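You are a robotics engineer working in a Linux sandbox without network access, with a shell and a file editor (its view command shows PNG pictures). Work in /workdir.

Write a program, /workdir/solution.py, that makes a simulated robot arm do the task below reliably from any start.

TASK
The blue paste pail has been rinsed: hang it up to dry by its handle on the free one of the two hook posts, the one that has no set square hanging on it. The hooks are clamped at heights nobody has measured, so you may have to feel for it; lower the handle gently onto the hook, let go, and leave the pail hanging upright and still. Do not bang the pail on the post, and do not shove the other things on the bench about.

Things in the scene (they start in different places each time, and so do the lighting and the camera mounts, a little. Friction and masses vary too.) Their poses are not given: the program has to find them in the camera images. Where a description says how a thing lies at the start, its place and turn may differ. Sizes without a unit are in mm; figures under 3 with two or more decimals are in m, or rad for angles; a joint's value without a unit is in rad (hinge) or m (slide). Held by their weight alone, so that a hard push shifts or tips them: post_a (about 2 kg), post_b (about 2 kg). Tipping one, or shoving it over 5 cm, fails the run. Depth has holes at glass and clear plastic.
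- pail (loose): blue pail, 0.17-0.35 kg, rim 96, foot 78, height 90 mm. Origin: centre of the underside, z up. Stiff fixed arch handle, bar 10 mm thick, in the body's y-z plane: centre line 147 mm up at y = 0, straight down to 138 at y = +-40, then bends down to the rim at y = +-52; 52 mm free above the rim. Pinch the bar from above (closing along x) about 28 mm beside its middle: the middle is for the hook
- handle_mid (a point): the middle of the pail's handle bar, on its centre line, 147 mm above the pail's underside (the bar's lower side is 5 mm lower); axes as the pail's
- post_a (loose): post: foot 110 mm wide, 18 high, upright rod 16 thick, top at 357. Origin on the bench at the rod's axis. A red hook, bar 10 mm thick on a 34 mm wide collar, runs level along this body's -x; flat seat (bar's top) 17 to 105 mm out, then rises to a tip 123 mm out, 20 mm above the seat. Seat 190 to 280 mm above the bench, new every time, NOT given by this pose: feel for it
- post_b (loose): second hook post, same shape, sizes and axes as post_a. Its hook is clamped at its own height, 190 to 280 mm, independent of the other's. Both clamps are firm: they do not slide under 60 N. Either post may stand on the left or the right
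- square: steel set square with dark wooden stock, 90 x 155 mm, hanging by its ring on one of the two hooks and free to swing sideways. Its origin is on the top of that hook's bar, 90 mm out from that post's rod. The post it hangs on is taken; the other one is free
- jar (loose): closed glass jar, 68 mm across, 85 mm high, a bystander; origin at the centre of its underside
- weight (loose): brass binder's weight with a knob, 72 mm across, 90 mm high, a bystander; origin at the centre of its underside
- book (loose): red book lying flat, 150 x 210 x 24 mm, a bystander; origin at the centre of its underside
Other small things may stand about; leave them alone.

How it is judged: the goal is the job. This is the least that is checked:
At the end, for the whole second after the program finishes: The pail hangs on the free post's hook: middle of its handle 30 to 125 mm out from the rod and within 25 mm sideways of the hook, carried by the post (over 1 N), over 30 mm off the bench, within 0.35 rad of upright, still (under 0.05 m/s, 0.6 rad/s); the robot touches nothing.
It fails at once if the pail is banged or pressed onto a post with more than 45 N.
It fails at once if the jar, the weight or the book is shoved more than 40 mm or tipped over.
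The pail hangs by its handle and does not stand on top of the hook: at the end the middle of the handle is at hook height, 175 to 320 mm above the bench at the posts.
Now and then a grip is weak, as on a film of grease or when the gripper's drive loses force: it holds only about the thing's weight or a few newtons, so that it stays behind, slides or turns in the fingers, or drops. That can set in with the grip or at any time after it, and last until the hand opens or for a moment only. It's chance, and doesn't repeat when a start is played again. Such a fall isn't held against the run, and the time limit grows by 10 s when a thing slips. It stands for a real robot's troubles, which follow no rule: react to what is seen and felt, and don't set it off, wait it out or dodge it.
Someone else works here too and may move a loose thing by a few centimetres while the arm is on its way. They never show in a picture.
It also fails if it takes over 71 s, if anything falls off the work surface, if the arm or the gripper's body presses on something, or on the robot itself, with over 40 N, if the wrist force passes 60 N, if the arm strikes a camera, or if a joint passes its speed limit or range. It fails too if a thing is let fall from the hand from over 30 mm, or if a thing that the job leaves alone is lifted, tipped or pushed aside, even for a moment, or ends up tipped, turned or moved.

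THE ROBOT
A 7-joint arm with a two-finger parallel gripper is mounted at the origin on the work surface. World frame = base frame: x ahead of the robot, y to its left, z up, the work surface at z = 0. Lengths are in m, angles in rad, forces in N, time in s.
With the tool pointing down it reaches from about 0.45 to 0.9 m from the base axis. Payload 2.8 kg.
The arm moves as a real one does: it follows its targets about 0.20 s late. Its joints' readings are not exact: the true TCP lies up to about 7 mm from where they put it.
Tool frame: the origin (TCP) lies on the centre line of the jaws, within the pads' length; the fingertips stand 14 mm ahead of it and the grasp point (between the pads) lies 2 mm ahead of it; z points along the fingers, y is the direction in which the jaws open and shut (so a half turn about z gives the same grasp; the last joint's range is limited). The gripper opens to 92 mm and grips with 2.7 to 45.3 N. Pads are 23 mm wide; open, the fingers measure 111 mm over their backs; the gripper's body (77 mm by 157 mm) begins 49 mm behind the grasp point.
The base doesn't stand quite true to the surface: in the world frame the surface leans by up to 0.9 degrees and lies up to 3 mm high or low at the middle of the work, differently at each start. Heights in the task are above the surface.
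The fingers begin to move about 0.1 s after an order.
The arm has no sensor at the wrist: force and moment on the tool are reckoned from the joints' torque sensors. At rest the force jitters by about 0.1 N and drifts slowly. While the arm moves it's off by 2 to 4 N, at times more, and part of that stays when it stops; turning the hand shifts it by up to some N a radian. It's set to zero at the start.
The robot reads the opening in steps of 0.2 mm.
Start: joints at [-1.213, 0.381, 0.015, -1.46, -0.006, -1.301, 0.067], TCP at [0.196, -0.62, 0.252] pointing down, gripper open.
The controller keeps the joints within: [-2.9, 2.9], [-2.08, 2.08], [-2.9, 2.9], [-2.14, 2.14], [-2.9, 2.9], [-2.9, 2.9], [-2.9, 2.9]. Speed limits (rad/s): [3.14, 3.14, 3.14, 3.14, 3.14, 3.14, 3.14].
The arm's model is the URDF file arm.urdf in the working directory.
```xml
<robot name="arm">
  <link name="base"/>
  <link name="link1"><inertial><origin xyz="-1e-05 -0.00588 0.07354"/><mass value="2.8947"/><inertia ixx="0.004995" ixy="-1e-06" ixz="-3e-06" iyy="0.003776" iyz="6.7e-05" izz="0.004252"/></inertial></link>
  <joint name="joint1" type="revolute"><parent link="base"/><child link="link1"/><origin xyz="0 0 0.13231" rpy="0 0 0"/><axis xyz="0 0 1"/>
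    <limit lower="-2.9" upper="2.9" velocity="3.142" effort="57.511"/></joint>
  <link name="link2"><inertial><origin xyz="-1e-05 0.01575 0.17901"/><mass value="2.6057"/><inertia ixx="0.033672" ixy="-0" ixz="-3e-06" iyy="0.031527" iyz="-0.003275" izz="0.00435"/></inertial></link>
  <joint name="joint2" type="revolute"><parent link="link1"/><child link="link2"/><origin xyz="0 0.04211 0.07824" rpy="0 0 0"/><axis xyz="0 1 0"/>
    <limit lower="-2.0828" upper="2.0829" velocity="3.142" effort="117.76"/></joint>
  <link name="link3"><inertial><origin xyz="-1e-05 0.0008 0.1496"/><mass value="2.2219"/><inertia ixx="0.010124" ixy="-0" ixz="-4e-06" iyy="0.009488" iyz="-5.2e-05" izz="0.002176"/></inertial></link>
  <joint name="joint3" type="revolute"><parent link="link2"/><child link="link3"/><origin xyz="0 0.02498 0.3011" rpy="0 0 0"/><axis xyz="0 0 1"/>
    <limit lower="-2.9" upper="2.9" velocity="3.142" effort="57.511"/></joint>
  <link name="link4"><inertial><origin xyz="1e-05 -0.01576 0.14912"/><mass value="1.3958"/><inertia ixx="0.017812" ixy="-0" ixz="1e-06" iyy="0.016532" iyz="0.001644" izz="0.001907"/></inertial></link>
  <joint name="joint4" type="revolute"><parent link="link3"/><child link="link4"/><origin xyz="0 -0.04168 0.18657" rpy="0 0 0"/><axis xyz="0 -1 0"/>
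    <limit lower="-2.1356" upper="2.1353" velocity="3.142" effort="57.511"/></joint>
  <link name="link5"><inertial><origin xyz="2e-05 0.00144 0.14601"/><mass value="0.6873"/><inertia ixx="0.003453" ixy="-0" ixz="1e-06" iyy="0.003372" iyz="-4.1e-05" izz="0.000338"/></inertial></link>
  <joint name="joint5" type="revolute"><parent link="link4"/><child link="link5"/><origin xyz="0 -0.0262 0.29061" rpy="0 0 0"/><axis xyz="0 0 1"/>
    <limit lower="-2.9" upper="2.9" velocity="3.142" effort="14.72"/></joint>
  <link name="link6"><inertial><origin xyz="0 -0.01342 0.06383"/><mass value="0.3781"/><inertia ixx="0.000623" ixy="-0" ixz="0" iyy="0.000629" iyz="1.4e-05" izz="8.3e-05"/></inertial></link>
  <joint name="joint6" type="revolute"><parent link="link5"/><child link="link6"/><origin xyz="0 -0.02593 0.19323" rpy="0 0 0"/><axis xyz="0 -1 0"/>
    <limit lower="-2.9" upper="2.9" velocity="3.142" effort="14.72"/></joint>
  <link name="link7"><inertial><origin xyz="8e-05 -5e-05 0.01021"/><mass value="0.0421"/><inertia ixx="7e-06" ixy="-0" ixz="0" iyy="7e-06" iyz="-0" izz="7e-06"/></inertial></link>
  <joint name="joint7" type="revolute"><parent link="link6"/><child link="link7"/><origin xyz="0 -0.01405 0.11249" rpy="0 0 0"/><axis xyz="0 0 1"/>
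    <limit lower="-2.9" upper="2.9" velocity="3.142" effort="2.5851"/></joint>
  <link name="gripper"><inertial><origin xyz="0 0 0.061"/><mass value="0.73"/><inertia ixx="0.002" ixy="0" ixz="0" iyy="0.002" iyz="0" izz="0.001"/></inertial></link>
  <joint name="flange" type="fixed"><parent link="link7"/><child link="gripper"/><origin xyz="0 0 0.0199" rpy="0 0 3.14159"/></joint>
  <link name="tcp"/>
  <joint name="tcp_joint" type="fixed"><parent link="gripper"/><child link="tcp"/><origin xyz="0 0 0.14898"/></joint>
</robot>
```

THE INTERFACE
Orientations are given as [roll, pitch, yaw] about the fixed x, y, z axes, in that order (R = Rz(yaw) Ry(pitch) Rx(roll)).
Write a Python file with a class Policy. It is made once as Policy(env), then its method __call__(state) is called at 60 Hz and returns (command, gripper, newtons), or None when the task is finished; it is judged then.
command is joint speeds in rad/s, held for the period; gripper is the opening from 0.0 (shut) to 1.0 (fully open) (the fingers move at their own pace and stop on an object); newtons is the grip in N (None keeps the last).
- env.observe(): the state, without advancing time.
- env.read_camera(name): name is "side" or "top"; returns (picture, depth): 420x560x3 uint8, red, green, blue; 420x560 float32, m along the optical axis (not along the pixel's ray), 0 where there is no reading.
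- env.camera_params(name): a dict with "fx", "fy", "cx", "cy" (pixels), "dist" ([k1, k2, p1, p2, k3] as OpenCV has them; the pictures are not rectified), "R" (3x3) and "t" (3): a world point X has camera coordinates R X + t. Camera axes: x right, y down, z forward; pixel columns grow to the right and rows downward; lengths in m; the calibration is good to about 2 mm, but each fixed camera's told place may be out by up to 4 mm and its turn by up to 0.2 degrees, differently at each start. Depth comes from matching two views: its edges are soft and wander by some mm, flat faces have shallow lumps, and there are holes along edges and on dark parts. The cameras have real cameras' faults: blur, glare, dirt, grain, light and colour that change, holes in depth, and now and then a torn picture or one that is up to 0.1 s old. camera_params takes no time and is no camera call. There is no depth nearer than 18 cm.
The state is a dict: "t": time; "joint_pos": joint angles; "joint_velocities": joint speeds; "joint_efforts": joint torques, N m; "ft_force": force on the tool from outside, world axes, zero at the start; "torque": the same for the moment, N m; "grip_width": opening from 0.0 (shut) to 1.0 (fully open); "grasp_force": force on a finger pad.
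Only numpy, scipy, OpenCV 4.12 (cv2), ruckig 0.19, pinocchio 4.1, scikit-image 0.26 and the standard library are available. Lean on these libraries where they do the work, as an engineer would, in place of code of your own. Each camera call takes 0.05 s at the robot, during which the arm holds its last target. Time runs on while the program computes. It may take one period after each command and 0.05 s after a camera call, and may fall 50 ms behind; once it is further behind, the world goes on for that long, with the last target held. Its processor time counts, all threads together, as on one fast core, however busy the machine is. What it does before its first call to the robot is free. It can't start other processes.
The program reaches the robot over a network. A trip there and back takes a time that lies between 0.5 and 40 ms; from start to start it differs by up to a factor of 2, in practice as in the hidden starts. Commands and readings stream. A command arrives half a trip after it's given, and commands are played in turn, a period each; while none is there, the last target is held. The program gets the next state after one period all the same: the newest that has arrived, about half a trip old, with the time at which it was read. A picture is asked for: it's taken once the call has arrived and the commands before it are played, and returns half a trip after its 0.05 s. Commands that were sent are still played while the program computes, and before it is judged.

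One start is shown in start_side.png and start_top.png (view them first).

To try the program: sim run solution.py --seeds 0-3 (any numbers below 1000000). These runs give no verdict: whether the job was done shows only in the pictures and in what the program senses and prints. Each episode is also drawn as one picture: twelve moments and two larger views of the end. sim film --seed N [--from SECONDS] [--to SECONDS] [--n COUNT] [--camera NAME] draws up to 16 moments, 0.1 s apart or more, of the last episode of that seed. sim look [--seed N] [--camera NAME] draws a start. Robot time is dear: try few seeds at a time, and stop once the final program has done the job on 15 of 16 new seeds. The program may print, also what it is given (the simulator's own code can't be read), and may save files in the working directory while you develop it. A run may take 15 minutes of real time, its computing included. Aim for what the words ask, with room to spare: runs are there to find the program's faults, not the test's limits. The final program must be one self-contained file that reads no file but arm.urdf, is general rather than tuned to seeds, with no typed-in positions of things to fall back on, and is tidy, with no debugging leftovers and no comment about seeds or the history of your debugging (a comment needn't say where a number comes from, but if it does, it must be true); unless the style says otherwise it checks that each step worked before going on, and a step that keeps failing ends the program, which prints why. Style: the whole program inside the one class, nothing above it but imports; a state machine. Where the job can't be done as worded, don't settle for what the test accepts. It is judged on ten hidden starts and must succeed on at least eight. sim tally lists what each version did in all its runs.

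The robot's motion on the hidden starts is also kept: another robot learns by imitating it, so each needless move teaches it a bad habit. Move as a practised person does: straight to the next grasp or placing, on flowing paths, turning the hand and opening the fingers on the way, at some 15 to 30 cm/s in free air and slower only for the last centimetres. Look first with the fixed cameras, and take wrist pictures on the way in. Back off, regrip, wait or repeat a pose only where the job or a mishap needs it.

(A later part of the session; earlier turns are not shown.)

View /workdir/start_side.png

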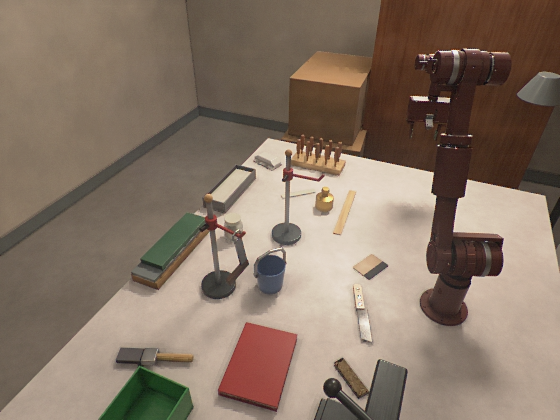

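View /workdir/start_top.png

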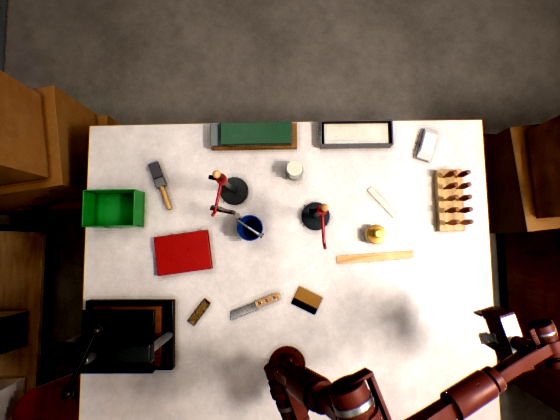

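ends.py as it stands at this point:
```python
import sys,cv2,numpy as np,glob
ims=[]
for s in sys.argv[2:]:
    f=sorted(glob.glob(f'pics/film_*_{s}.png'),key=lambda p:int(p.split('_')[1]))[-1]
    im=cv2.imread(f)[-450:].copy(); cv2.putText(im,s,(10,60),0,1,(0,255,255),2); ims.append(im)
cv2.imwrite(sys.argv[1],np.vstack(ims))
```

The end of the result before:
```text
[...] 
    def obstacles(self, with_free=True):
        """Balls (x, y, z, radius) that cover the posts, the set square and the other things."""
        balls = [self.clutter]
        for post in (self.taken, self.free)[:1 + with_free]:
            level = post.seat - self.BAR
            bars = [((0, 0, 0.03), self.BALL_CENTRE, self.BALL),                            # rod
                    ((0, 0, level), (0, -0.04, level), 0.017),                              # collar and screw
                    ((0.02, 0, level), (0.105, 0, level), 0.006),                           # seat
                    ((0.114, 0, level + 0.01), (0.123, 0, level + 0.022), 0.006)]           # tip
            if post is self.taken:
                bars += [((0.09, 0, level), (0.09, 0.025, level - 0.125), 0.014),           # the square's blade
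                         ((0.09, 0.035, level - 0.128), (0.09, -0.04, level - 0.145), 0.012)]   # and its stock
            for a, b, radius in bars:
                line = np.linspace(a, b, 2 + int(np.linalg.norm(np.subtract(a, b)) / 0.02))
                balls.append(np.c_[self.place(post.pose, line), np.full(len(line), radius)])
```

```bash
cd /workdir && sed -n 110,228p solution.py; sed -n 626,656p solution.py; sed -n 734,776p solution.py; sed -n 1160,1230p solution.py; cat devtail.txt; ls
```

```text
    def retry(self, problem, state):
        """The state to go to after a problem; the same problem too often ends the program."""
        self.tries[problem] += 1
        if self.tries[problem] >= self.MAX_TRIES:
            print(f"Giving up: {problem}, {self.MAX_TRIES} times.")
            return None
        print(f"{self.state['t']:.1f} s: {problem}")
        return state

    # ------------------------------------------------------------------ states

    def survey(self):
        """Find the bench, the posts, the set square and the pail."""
        yield
        views = self.take_both()
        self.cameras_as_told()
        self.level_cameras(views)
        rods = self.find_rods(views, self.WORK, 2)
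        if len(rods) < 2:
            return self.retry("cannot see two posts", self.survey)
        yaws, seats = np.arange(-np.pi, np.pi, 0.06), np.arange(0.184, 0.29, 0.005)
        posts, supports = zip(*[self.fit_post(views, self.find_hook(views, rod, yaws, seats)) for rod in rods])
        if min(supports) < 0.45:
            return self.retry("cannot make out the hooks", self.survey)
        posts = self.adjust_cameras(views, posts)
        self.pail, support = self.find_pail(views)
        if support < 0.35:
            return self.retry("cannot see the pail", self.survey)
        signs = [self.square_evidence(views, post, self.pail) for post in posts]
        if abs(signs[0] - signs[1]) < 0.25:
            return self.retry("cannot tell which hook is free", self.survey)
        self.free, self.taken = posts[np.argmin(signs)], posts[np.argmax(signs)]
        self.clutter, self.flat_things = self.find_clutter(views), self.find_flat_things(views[0])
        self.target = self.tcp_at(self.joints)
        return self.approach

    def approach(self):
        """Bring the open fingers to the pail, making sure on the way that nothing has been moved."""
        self.grip = self.choose_righting_grip() if self.lying() else self.choose_grip()
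        self.opening, self.newtons = self.grip.opening, self.grip.newtons
        self.start(self.plan_approach())
        checked = self.path.length < 0.1
        while self.moving() or not self.arrived():
            if self.bumped(10.0):
                yield from self.back_off(0.06)
                return self.retry("touched something on the way to the pail", self.locate)
            if not checked and self.remaining() < 0.065:
                checked = True
                view = self.take("side")
                if not (self.pail_in_place([view]) and self.post_in_place(view, self.free)
                        and self.post_in_place(view, self.taken)):
                    yield from self.brake()
                    return self.retry("something has been moved", self.locate)
            yield
        return self.grasp

    def grasp(self):
        """Close the fingers, and look over the bench meanwhile."""
        def holding():
            return abs(self.width() - self.grip.width) < 0.003 + 0.05 * self.grip.width

        self.opening = 0.0
        yield
        views = self.take_both()
        in_place = self.pail_in_place(views)
        self.track_scene(views)
        yield from self.wait(1.0, until=lambda: self.dropped() or holding())
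        yield from self.wait(0.15, until=self.squeezing)
        if not (in_place and holding()):
            yield from self.let_go(self.grip.opening)
            yield from self.back_off(0.06)
            return self.retry("missed the pail", self.locate)
        if not self.squeezing():
            yield from self.let_go(self.grip.opening)
            return self.retry("the fingers do not squeeze", self.grasp)
        if self.lying():
            return self.stand_up
        self.grip.hand = self.grip.pail.inverse() * self.measured_tcp()
        return self.carry

    def carry(self):
        """Take the pail to the gate in front of the hook's tip."""
        self.start(self.plan_carry())
        while self.moving():
            if self.dropped():
                return self.recover
            if not self.squeezing():
                yield from self.brake()
                return self.retry("the grip is weak", self.set_down)
            if self.bumped(10.0):
                yield from self.retrace(0.03)
                return self.retry("touched something with the pail", self.inspect)
            yield
        view = self.take("side")
        shift = self.shift_in_hand([view])
        if shift is None or not self.post_in_place(view, self.free):
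            self.halt()
            return self.inspect
        self.grip.ahead = shift[0]
        return self.thread

    def inspect(self):
        """At rest, see whether the post stands where it did and the pail is still held as it was taken."""
        yield from self.wait(0.25)
        if self.dropped():
            return self.recover
        views = self.take_both()
        self.pail = views[-1].tcp * self.grip.hand.inverse()
        self.track_scene(views)
        shift = self.shift_in_hand(views)
        if shift is None:
            return self.retry("the pail has slipped in the fingers", self.set_down)
        self.grip.ahead = shift[0]
        gate = self.pail_on_hook(*self.grip.gate) * self.grip.hand
        off = (self.target.translation - gate.translation) @ self.free.pose.rotation
        if np.hypot(off[1], off[2]) > 0.008 or abs(off[0]) > 0.02:
            return self.retry("the pail is not in front of the hook", self.carry)
        return self.thread

        curve = self.best_curve(options, goal.rotation, (0.08, 0.9), self.grip.hand)
        return self.timed(curve, ((0.012, 0.06), (0.08, 0.22)), end_speed=0.06)

    def plan_thread(self):
        """Along the hook and down onto its seat, allowing for how far ahead of its place the pail was seen."""
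        out = self.grip.out + np.clip(self.grip.ahead, -0.008, 0.008)
        stations = [(0.9 * self.grip.gate[0], self.THREAD_LIFT), (0.135, self.THREAD_LIFT), (0.112, self.THREAD_LIFT),
                    (out, self.THREAD_LIFT), (out, 0.018), (out, -self.FEEL_BELOW)]
        poses = [self.pail_on_hook(*station) * self.grip.hand for station in stations]
        curve = self.curve([p.translation for p in poses], poses[0].rotation, (0.0, 0.3))
        slow = self.FEEL_BELOW + 0.005
        return self.timed(curve, ((slow, 0.011), (slow + 0.008, 0.045), (slow + 0.03, 0.08)),
                          start_speed=0.0 if self.path is None else self.path.end_speed)

    def plan_unthread(self):
        """Up off the seat and back to the gate."""
        stations = [(out, self.THREAD_LIFT) for out in (self.grip.out, self.grip.out, 0.135)] + [self.grip.gate]
        poses = [self.pail_on_hook(*station) * self.grip.hand for station in stations]
        return self.timed(self.curve([pose.translation for pose in poses], poses[0].rotation), ((0.0, 0.06),))

    def plan_level(self, sideways):
        """Turn about the hook so as to bring the pail's body back by `sideways`."""
        angle = np.clip(-sideways / (self.ARCH[1][0] - self.BAR - self.CENTRE[2]), -0.3, 0.3)
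        hook = self.place(self.free.pose, [0, 0, self.free.seat - self.BAR])
        goal = self.motion(0, angle * self.free.pose.rotation[:, 0], hook) * self.target
        # Leaning the hand less would bring its body against the rod.
        rotation = goal.rotation if goal.translation[2] < self.target.translation[2] else self.target.rotation
        return self.timed(self.curve([goal.translation], rotation, (0.0, 1.0)), ((0.0, 0.015),))

    def plan_put_down(self, via, spots, hand):
        """Through the points `via` and down onto the best of `spots`, which are pairs of (pail's pose, cost)."""
    def wait(self, seconds, until=lambda: False):
        for _ in range(round(seconds / self.DT)):
            if until():
                return
            yield

    def let_go(self, opening):
        self.opening = opening
        yield from self.wait(1.0, until=lambda: self.width() > min(opening - 0.003, self.grip.width + 0.012))

    def back_off(self, distance):
        """Draw the hand back along its fingers, and on up if it would still be lower than the pail's handle."""
        end = self.target.translation - distance * self.target.rotation[:, 2]
        rise = [[*end[:2], 0.2]] if end[2] < 0.17 else []
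        curve = self.curve([end] * (1 + len(rise)) + rise, self.target.rotation)
        yield from self.follow(self.timed(curve, ((0.0, 0.18),)))

    def joint_speeds(self):
        """Advance along the path by one period and give the joint speeds that follow it."""
        if self.path is not None:
            self.clock = np.clip(self.clock + self.pace * self.DT, 0.0, self.path.duration)
            point = self.path.at(self.path.travel(self.clock))
            self.target = pin.SE3(pin.exp3(point[3:]) @ self.path.start, point[:3])
        if self.target is None:
            return np.zeros(7)
        goal = self.base.inverse() * self.target
        jacobian = pin.computeFrameJacobian(self.model, self.data, self.joints, self.tcp_frame,
                                            pin.LOCAL_WORLD_ALIGNED)
        tcp = pin.updateFramePlacement(self.model, self.data, self.tcp_frame)
        error = np.r_[goal.translation - tcp.translation, pin.log3(goal.rotation @ tcp.rotation.T)]
        # Position comes before orientation, and what freedom is left keeps the elbow upright.
        weights = np.array([1, 1, 1, 0.1, 0.1, 0.1])
        posture = np.diag([1, 1, 3, 1, 1, 1, 1]) * 0.003
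        drift = -0.01 * self.joints * (np.arange(7) == 2) * self.moving()
        low = np.maximum(self.model.lowerPositionLimit + 0.025 - self.joints, -self.TOP_SPEEDS * self.DT)
        high = np.minimum(self.model.upperPositionLimit - 0.025 - self.joints, self.TOP_SPEEDS * self.DT)
        step = lsq_linear(np.r_[jacobian * weights[:, None], posture], np.r_[error * weights, posture @ drift],
                          (low, high), method="bvls").x
        self.joints = self.joints + step
        return step / self.DT

    # ------------------------------------------------------------------ geometry

        """The share of the points near the pail that lie on its wall or its bottom."""
        p = self.local(pail, points[np.linalg.norm(points - self.place(pail, self.CENTRE), axis=1) < 0.1])
        off_wall = np.hypot(p[:, 0], p[:, 1]) - self.FOOT[0] - self.TAPER * p[:, 2]
        on_pail = (np.minimum(np.abs(off_wall), np.abs(p[:, 2])) < 0.005) & (self.pail_distance(p) < 0.005)
        return on_pail.sum() / (len(p) + 1)

    def pail_edges(self, view, pail, reach):
        outline = self.cone_outline(self.local(pail, view.camera.pose.translation), self.FOOT, self.RIM, 48)
        return self.find_edges(view, pail, outline, self.DARK_BLUE, reach)

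    def pail_wall(self, view, pail, reach):
        """Depth points on the pail's wall, as find_edges gives them."""
        centre = self.place(pail, self.CENTRE)
        points, colours = self.cloud(view, (centre - 0.08, centre + 0.08))
        p = self.local(pail, points)
        radius = np.hypot(p[:, 0], p[:, 1]) + 1e-9
        normals = self.unit(np.c_[p[:, :2] / radius[:, None], np.full(len(p), -self.TAPER)]) @ pail.rotation.T
        facing = np.sum(normals * self.unit(view.camera.pose.translation - points), 1)
        offset = radius - self.FOOT[0] - self.TAPER * p[:, 2] + self.WALL * (facing < 0)
        keep = (np.abs(offset) < reach + 0.008) & (p[:, 2] > 0.015) & (p[:, 2] < 0.07) & (np.abs(facing) > 0.33)
        return np.c_[points, normals, offset, 0.2 * (0.2 + self.blueness(colours))][keep]

    def seen_through(self, view, pail):
        """The share of the places inside the pail's body at which the camera sees what lies behind it."""
        inside = np.mgrid[-0.025:0.026:0.0125, -0.025:0.026:0.0125, 0.015:0.076:0.02].reshape(3, -1).T
        points = self.place(pail, inside)
        u, v = self.project(view.camera, points)
        depth = cv2.remap(view.depth, u[None], v[None], cv2.INTER_NEAREST)[0]
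        rays = self.local(view.camera.pose, points)
        stretch = depth * view.camera.depth_scale / rays[:, 2]
        seen = self.local(pail, self.place(view.camera.pose, rays * stretch[:, None]))
        return np.mean((stretch > 1) & (self.pail_distance(seen) > 0.012))

    def fit_pail(self, views, pail, prior, pivot=(0, 0, 0), reaches=(0.009, 0.005, 0.003)):
        """Refine the pail's body on its outline and wall. Returns the pose and the support for it, 0 to 1.

        `prior` gives the standard deviations of its shift and of its turn about `pivot`, in bench axes.
        """
        moved = np.zeros(7)
        for reach in reaches:
            edges = np.vstack([self.pail_edges(view, pail, reach) for view in views])
            rows = np.vstack([edges, *[self.pail_wall(view, pail, reach) for view in views]])
            is_edge = np.arange(len(rows)) < len(edges)
            centre = self.place(pail, pivot)
            # The seventh unknown swells the outline, whose apparent size depends on the light.
            jacobian = np.c_[rows[:, 3:6], np.cross(rows[:, :3] - centre, rows[:, 3:6]), is_edge]
            scale = np.where(is_edge, max(0.0015, reach / 6), 0.004)
            step = self.robust_step(jacobian, rows[:, 6], rows[:, 7], scale, (*prior, 0.0005), -moved)
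            moved[:6] += step[:6]
            pail = self.motion(step[:3], step[3:6], centre) * pail
        return pail, self.support(edges, jacobian[is_edge] @ step) * (1 - self.seen_through(views[-1], pail))

    def fit_handle(self, views, pail):
        """Turn the pail about its axis until its handle lies on a thin line and on the depth points."""
        turns = np.arange(-np.pi / 2, np.pi / 2, 0.03)
        y = np.r_[-0.05, -0.047, -0.044, np.linspace(-0.04, 0.04, 17), 0.044, 0.047, 0.05]
        along = np.c_[-np.sin(turns), np.cos(turns), 0 * turns]
        bar = self.place(pail, along[:, None] * y[:, None] + np.interp(np.abs(y), *self.ARCH)[:, None] * self.UP)
        centre = self.place(pail, [0, 0, 0.13])
        score = np.zeros(len(turns))
        for view in views:
            across = 0.009 * self.unit(np.cross(np.gradient(bar, axis=1), centre - view.camera.pose.translation))
            left, middle, right = (self.colours(view, bar + k * across)[..., :2].mean(-1) for k in (-1, 0, 1))
            score += np.sqrt(np.abs(middle - np.median([left, middle, right], 0))).mean(1)
            points = self.cloud(view, (centre - 0.07, centre + 0.07))[0]
            p = self.local(pail, points[~self.on_robot(points) & (points[:, 2] > 0.025)])
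            p = p[(p[:, 2] > 0.11) & (p[:, 2] < 0.158) & (np.hypot(p[:, 0], p[:, 1]) < 0.062)]
            off_plane = p[:, :1] * np.cos(turns) + p[:, 1:2] * np.sin(turns)
            score += 0.7 * np.exp(-(off_plane / 0.008) ** 2).sum(0) / (len(p) + 20)
        weights = np.clip(score - 0.9 * score.max(), 1e-12, None) * (np.cos(2 * (turns - turns[score.argmax()])) > 0.5)
        return pail * self.pose([0, 0, 0], np.angle(weights @ np.exp(2j * turns)) / 2)


import pickle, time, os
_P = Policy
class Policy(_P):
    def __init__(s, env):
        super().__init__(env)
        s.log=[]; s.notes=[]; s.pics=[]; s.name='survey'; s.events=[]; s.extra=None
    def take(s, name):
        v=super().take(name)
        if s.name!='verify' or sum(x[1]=='verify' for x in s.pics)<10: s.pics.append((s.state['t'],s.name,name,v.picture,v.depth,s.env.observe(),v.tcp))
        return v
    def __call__(s, st):
        if s.extra is not None:
            s.state=st
            s.extra-=1
            if s.extra%2==0: s.take('side')
            if s.extra==1: s.take('top')
            if s.extra>0: return np.zeros(7), s.opening/s.OPENING, None
            return s.dump()
        r=super().__call__(st)
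        if s.running.__name__!=s.name: s.name=s.running.__name__; s.events.append((round(st['t'],2),s.name))
        r=s.meddle(r)
        if s.target is not None:
            s.log.append(dict(st,name=s.name,target=s.target.homogeneous.copy(),tcp=s.measured_tcp().homogeneous.copy(),opening=s.opening,q=s.joints.copy()))
        if r is None:
            s.events.append((round(st['t'],2),'END')); s.name='extra'; s.extra=EXTRA
            return np.zeros(7), s.opening/s.OPENING, None
        return r
    def meddle(s, r): return r
    def dump(s):
        fn='logs/%d_%d.pkl'%(time.time(),os.getpid())
        keep={k:getattr(s,k) for k in ('free','taken','pail','grip','base','cameras','clutter','flat_things')}
        s.pics=s.pics[:26]+s.pics[26:][-4:]
        pickle.dump(dict(log=s.log,notes=s.notes,pics=s.pics,keep=keep,params={c+'_p':s.env.camera_params(c) for c in s.cameras}),open(fn,'wb'))
        print(fn,s.events)
EXTRA=4
ana.py
arm.urdf
cap.py
common.py
data
dev.py
dev_drop.py
dev_moved.py
dev_soft.py
devtail.txt
drop.txt
e.png
ends.py
grip.py
logs
mc.py
mc2.py
mk.sh
moved.txt
old
p0.py
parts
pics
plot.py
soft.txt
solution.py
start_side.png
start_top.png
sw.py
t0.py
t1.py
t10.py
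t11.py
t2.py
t3.py
t4.py
t5.py
t6.py
t7.py
t8.py
t9.py
v.png
v2.png
v_side.png
v_sq.png
v_top.png
view.py
view2.py
view3.py
```

```bash
cd /workdir && cat > swtail.txt <<'E'


_P = Policy
class Policy(_P):
    def release(s):
        vs=s.take_both()
        pivot=(s.ARCH[1][0]-s.BAR)*s.UP
        g=s.pail_on_hook(s.grip.out,0)
        p,sup=s.fit_pail(vs,g,(0.02,0.02,0.002,0.0,0.0,0),pivot,s.WIDE_SEARCH)
        exp=vs[-1].tcp*s.grip.hand.inverse()
        loc=lambda p:np.round(1000*s.local(s.free.pose,s.place(p,s.CENTRE)),1)
        print('held: hangs',np.round(1000*s.hangs(vs[1]),1),'both',loc(p),'kin',loc(exp),'F',np.round(s.forces[-1],1))
        return (yield from super().release())
    def verify(s):
        t0=s.state['t']; T=[];Y=[]
        while s.state['t']<t0+9:
            v=s.take('side'); b=s.hangs(v)
            if b is not None: T.append(s.env.observe()['t']);Y.append(b)
            yield
        T=np.array(T);Y=np.array(Y)*1000
        for a in (0,3,6):
            m=(T>=t0+a)&(T<t0+a+3); best=None
            for w in np.arange(7,11,0.05):
                A=np.c_[np.cos(w*T[m]),np.sin(w*T[m]),np.ones(m.sum())]
                c=np.linalg.lstsq(A,Y[m],rcond=None)[0]; r=(Y[m]-A@c).std(0)
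                if best is None or r@r<best[0]: best=(r@r,w,np.hypot(c[0],c[1]),c[2],r)
            print(a,'n',m.sum(),'w %.2f'%best[1],'amp',best[2].round(1),'mean',best[3].round(1),'res',best[4].round(1),'raw %.1f'%np.sqrt(2*Y[m].var(0).sum()))
        return None
E
cat solution.py swtail.txt > dev_swing.py; sim run dev_swing.py --seeds 108-110 2>&1 | grep -v drawn
```

```text
seed 108: ran (20.87 s, 0.16 s of it while the program computed)
  peaks (forces smoothed over 0.04 s; joint_speed as a share of its limit): {'wrist_N': 3.95, 'joint_speed': 0.38}
  printed:
    held: hangs [83.6  1.3] both [ 83.7   0.7 146. ] kin [ 87.3  -1.2 147.4] F [ 0.5 -1.   0.9]
    0 n 43 w 9.45 amp [0.  0.6] mean [83.4 -0. ] res [0.2 0.4] raw 0.8
    3 n 43 w 9.95 amp [0.1 0.1] mean [83.4 -0.1] res [0.2 0.3] raw 0.5
    6 n 43 w 8.35 amp [0.1 0.1] mean [83.4 -0.1] res [0.2 0.3] raw 0.5
seed 109: ran (20.29 s, 0.14 s of it while the program computed)
  peaks (forces smoothed over 0.04 s; joint_speed as a share of its limit): {'wrist_N': 3.91, 'joint_speed': 0.42}
  printed:
    held: hangs [88.9  4. ] both [ 89.2   3.3 182.5] kin [ 89.5  -0.8 184.8] F [-1.2 -2.3  0.4]
    0 n 43 w 9.15 amp [0.1 3.4] mean [89.6 -0.6] res [0.2 0.4] raw 3.4
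    3 n 43 w 9.15 amp [0. 2.] mean [89.6 -0.5] res [0.2 0.4] raw 2.0
    6 n 43 w 9.15 amp [0.1 0.9] mean [89.7 -0.7] res [0.2 0.4] raw 1.1
seed 110: ran (19.67 s, 0.15 s of it while the program computed)
  peaks (forces smoothed over 0.04 s; joint_speed as a share of its limit): {'wrist_N': 3.96, 'joint_speed': 0.44}
  printed:
    held: hangs [84.  -0.5] both [ 83.5   0.3 133. ] kin [ 82.6  -0.2 133.6] F [-0.7 -1.   0.9]
    0 n 43 w 9.05 amp [0.3 3.1] mean [83.8  4. ] res [0.2 0.5] raw 3.2
    3 n 43 w 9.20 amp [0. 2.] mean [83.7  4.1] res [0.2 0.4] raw 2.1
    6 n 44 w 9.20 amp [0. 1.] mean [83.7  4.1] res [0.2 0.5] raw 1.2
3 run
```

```bash
cd /workdir && sed -i 's|^    STILL = 0.0035 .*|    STILL = 0.0025          # a swing of the pail'"'"'s body by this much is about 0.25 rad/s, and 0.035 m/s at its foot|' solution.py && grep -n "STILL =" solution.py && awk 'length>120' solution.py; sim run solution.py --seeds 200-203 2>&1 | grep -v drawn; python3 ends.py e.png 200 201 202 203
```

View /workdir/e.png

```text
71:    STILL = 0.0025          # a swing of the pail's body by this much is about 0.25 rad/s, and 0.035 m/s at its foot
seed 200: ran (15.25 s, 0.13 s of it while the program computed)
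  peaks (forces smoothed over 0.04 s; joint_speed as a share of its limit): {'wrist_N': 2.27, 'joint_speed': 0.24}
  printed:
    13.9 s: the pail hangs 84 mm from the rod and swings by 2.4 mm.
seed 201: ran (14.92 s, 0.17 s of it while the program computed)
  peaks (forces smoothed over 0.04 s; joint_speed as a share of its limit): {'wrist_N': 3.93, 'joint_speed': 0.23}
  printed:
    13.6 s: the pail hangs 94 mm from the rod and swings by 2.5 mm.
seed 202: ran (11.54 s, 0.17 s of it while the program computed)
  peaks (forces smoothed over 0.04 s; joint_speed as a share of its limit): {'wrist_N': 3.4, 'joint_speed': 0.21}
  printed:
    10.2 s: the pail hangs 85 mm from the rod and swings by 2.5 mm.
seed 203: ran (12.04 s, 0.16 s of it while the program computed)
  peaks (forces smoothed over 0.04 s; joint_speed as a share of its limit): {'wrist_N': 4.33, 'joint_speed': 0.31}
  printed:
    10.7 s: the pail hangs 94 mm from the rod and swings by 0.6 mm.
4 run
```

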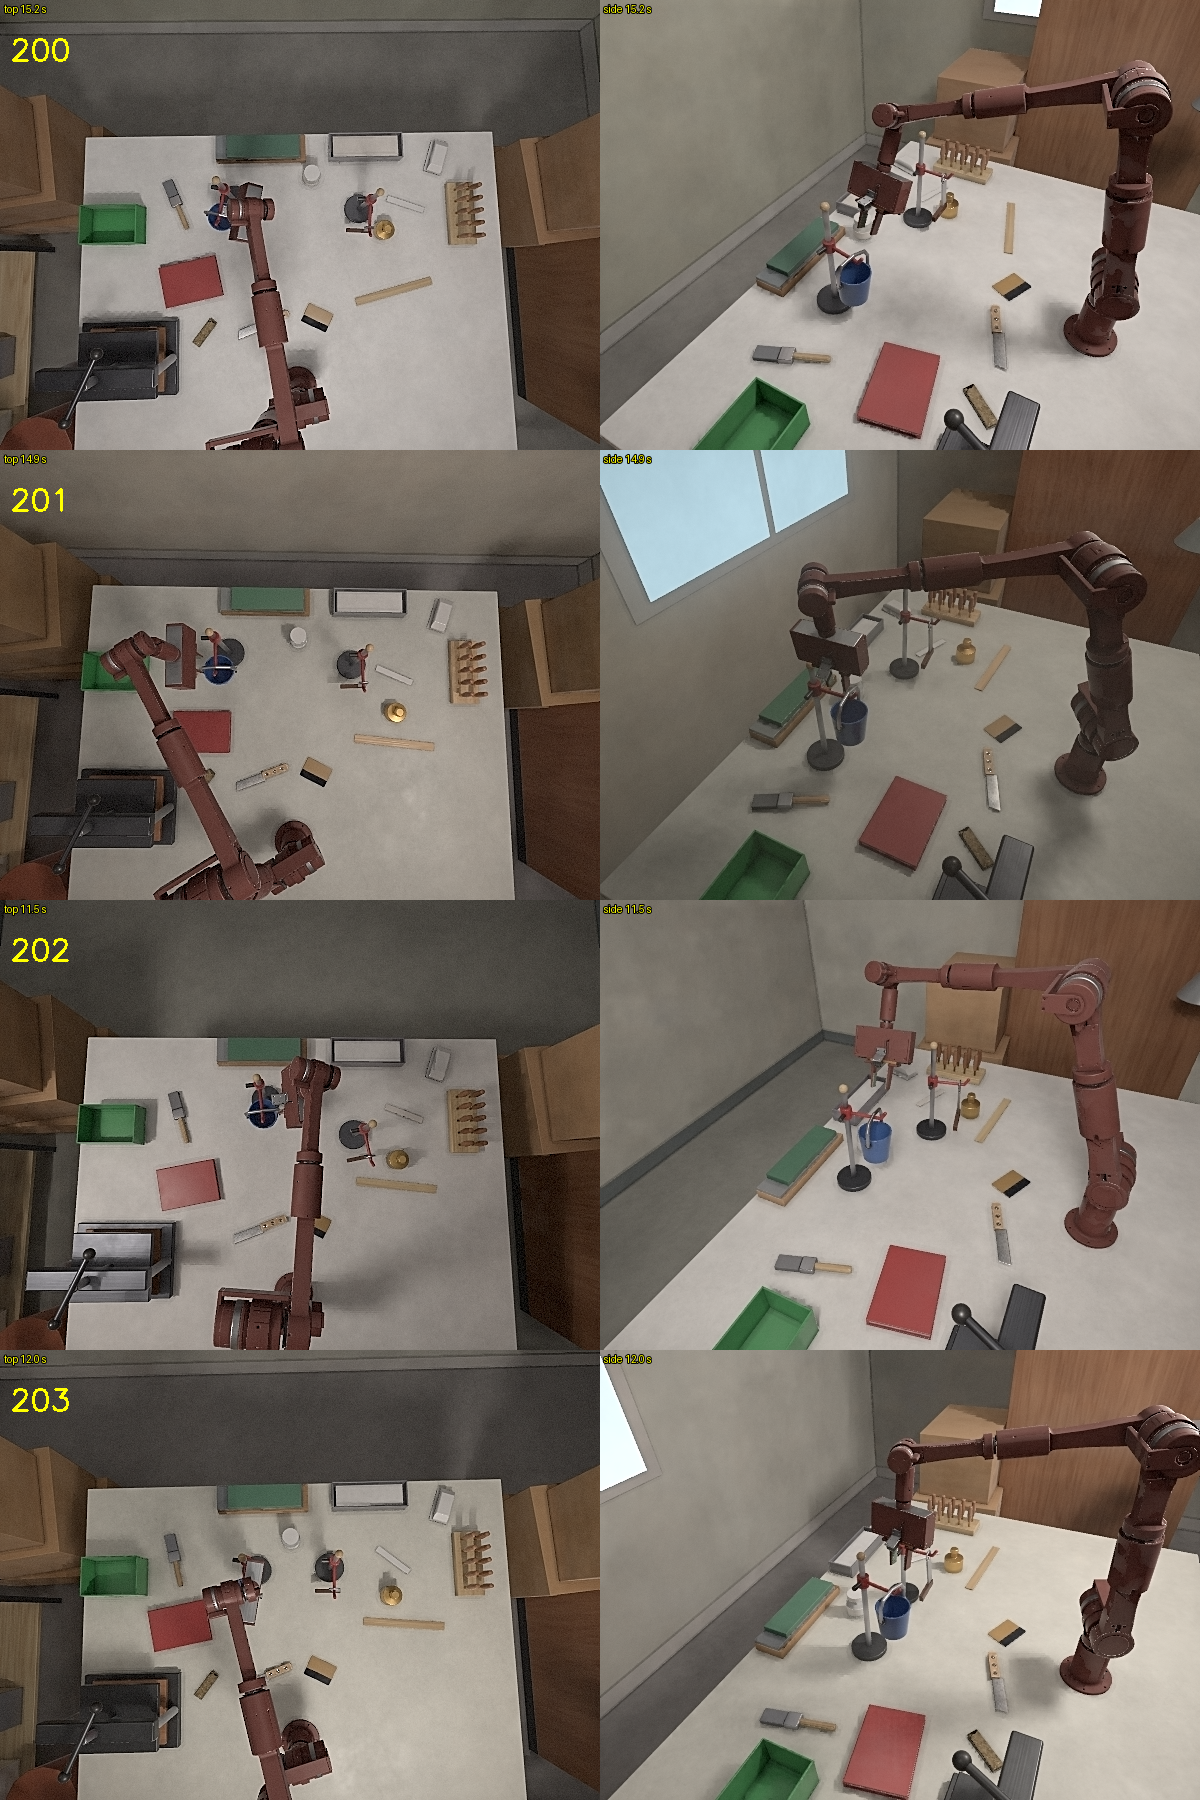

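```bash
cd /workdir && sim run solution.py --seeds 204-207 2>&1 | grep -v drawn; python3 ends.py e.png 204 205 206 207
```

View /workdir/e.png

```text
seed 204: ran (12.87 s, 0.15 s of it while the program computed)
  peaks (forces smoothed over 0.04 s; joint_speed as a share of its limit): {'wrist_N': 3.48, 'joint_speed': 0.25}
  printed:
    11.6 s: the pail hangs 84 mm from the rod and swings by 1.5 mm.
seed 205: ran (14.71 s, 0.15 s of it while the program computed)
  peaks (forces smoothed over 0.04 s; joint_speed as a share of its limit): {'wrist_N': 4.13, 'joint_speed': 0.42}
  printed:
    13.4 s: the pail hangs 90 mm from the rod and swings by 1.8 mm.
seed 206: ran (12.52 s, 0.16 s of it while the program computed)
  peaks (forces smoothed over 0.04 s; joint_speed as a share of its limit): {'wrist_N': 3.07, 'joint_speed': 0.22}
  printed:
    11.2 s: the pail hangs 84 mm from the rod and swings by 1.3 mm.
seed 207: ran (25.54 s, 0.17 s of it while the program computed)
  peaks (forces smoothed over 0.04 s; joint_speed as a share of its limit): {'wrist_N': 2.66, 'joint_speed': 0.28}
  printed:
    8.4 s: the pail is not plumb on the hook
    24.2 s: the pail hangs 85 mm from the rod and swings by 2.5 mm.
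4 run
```

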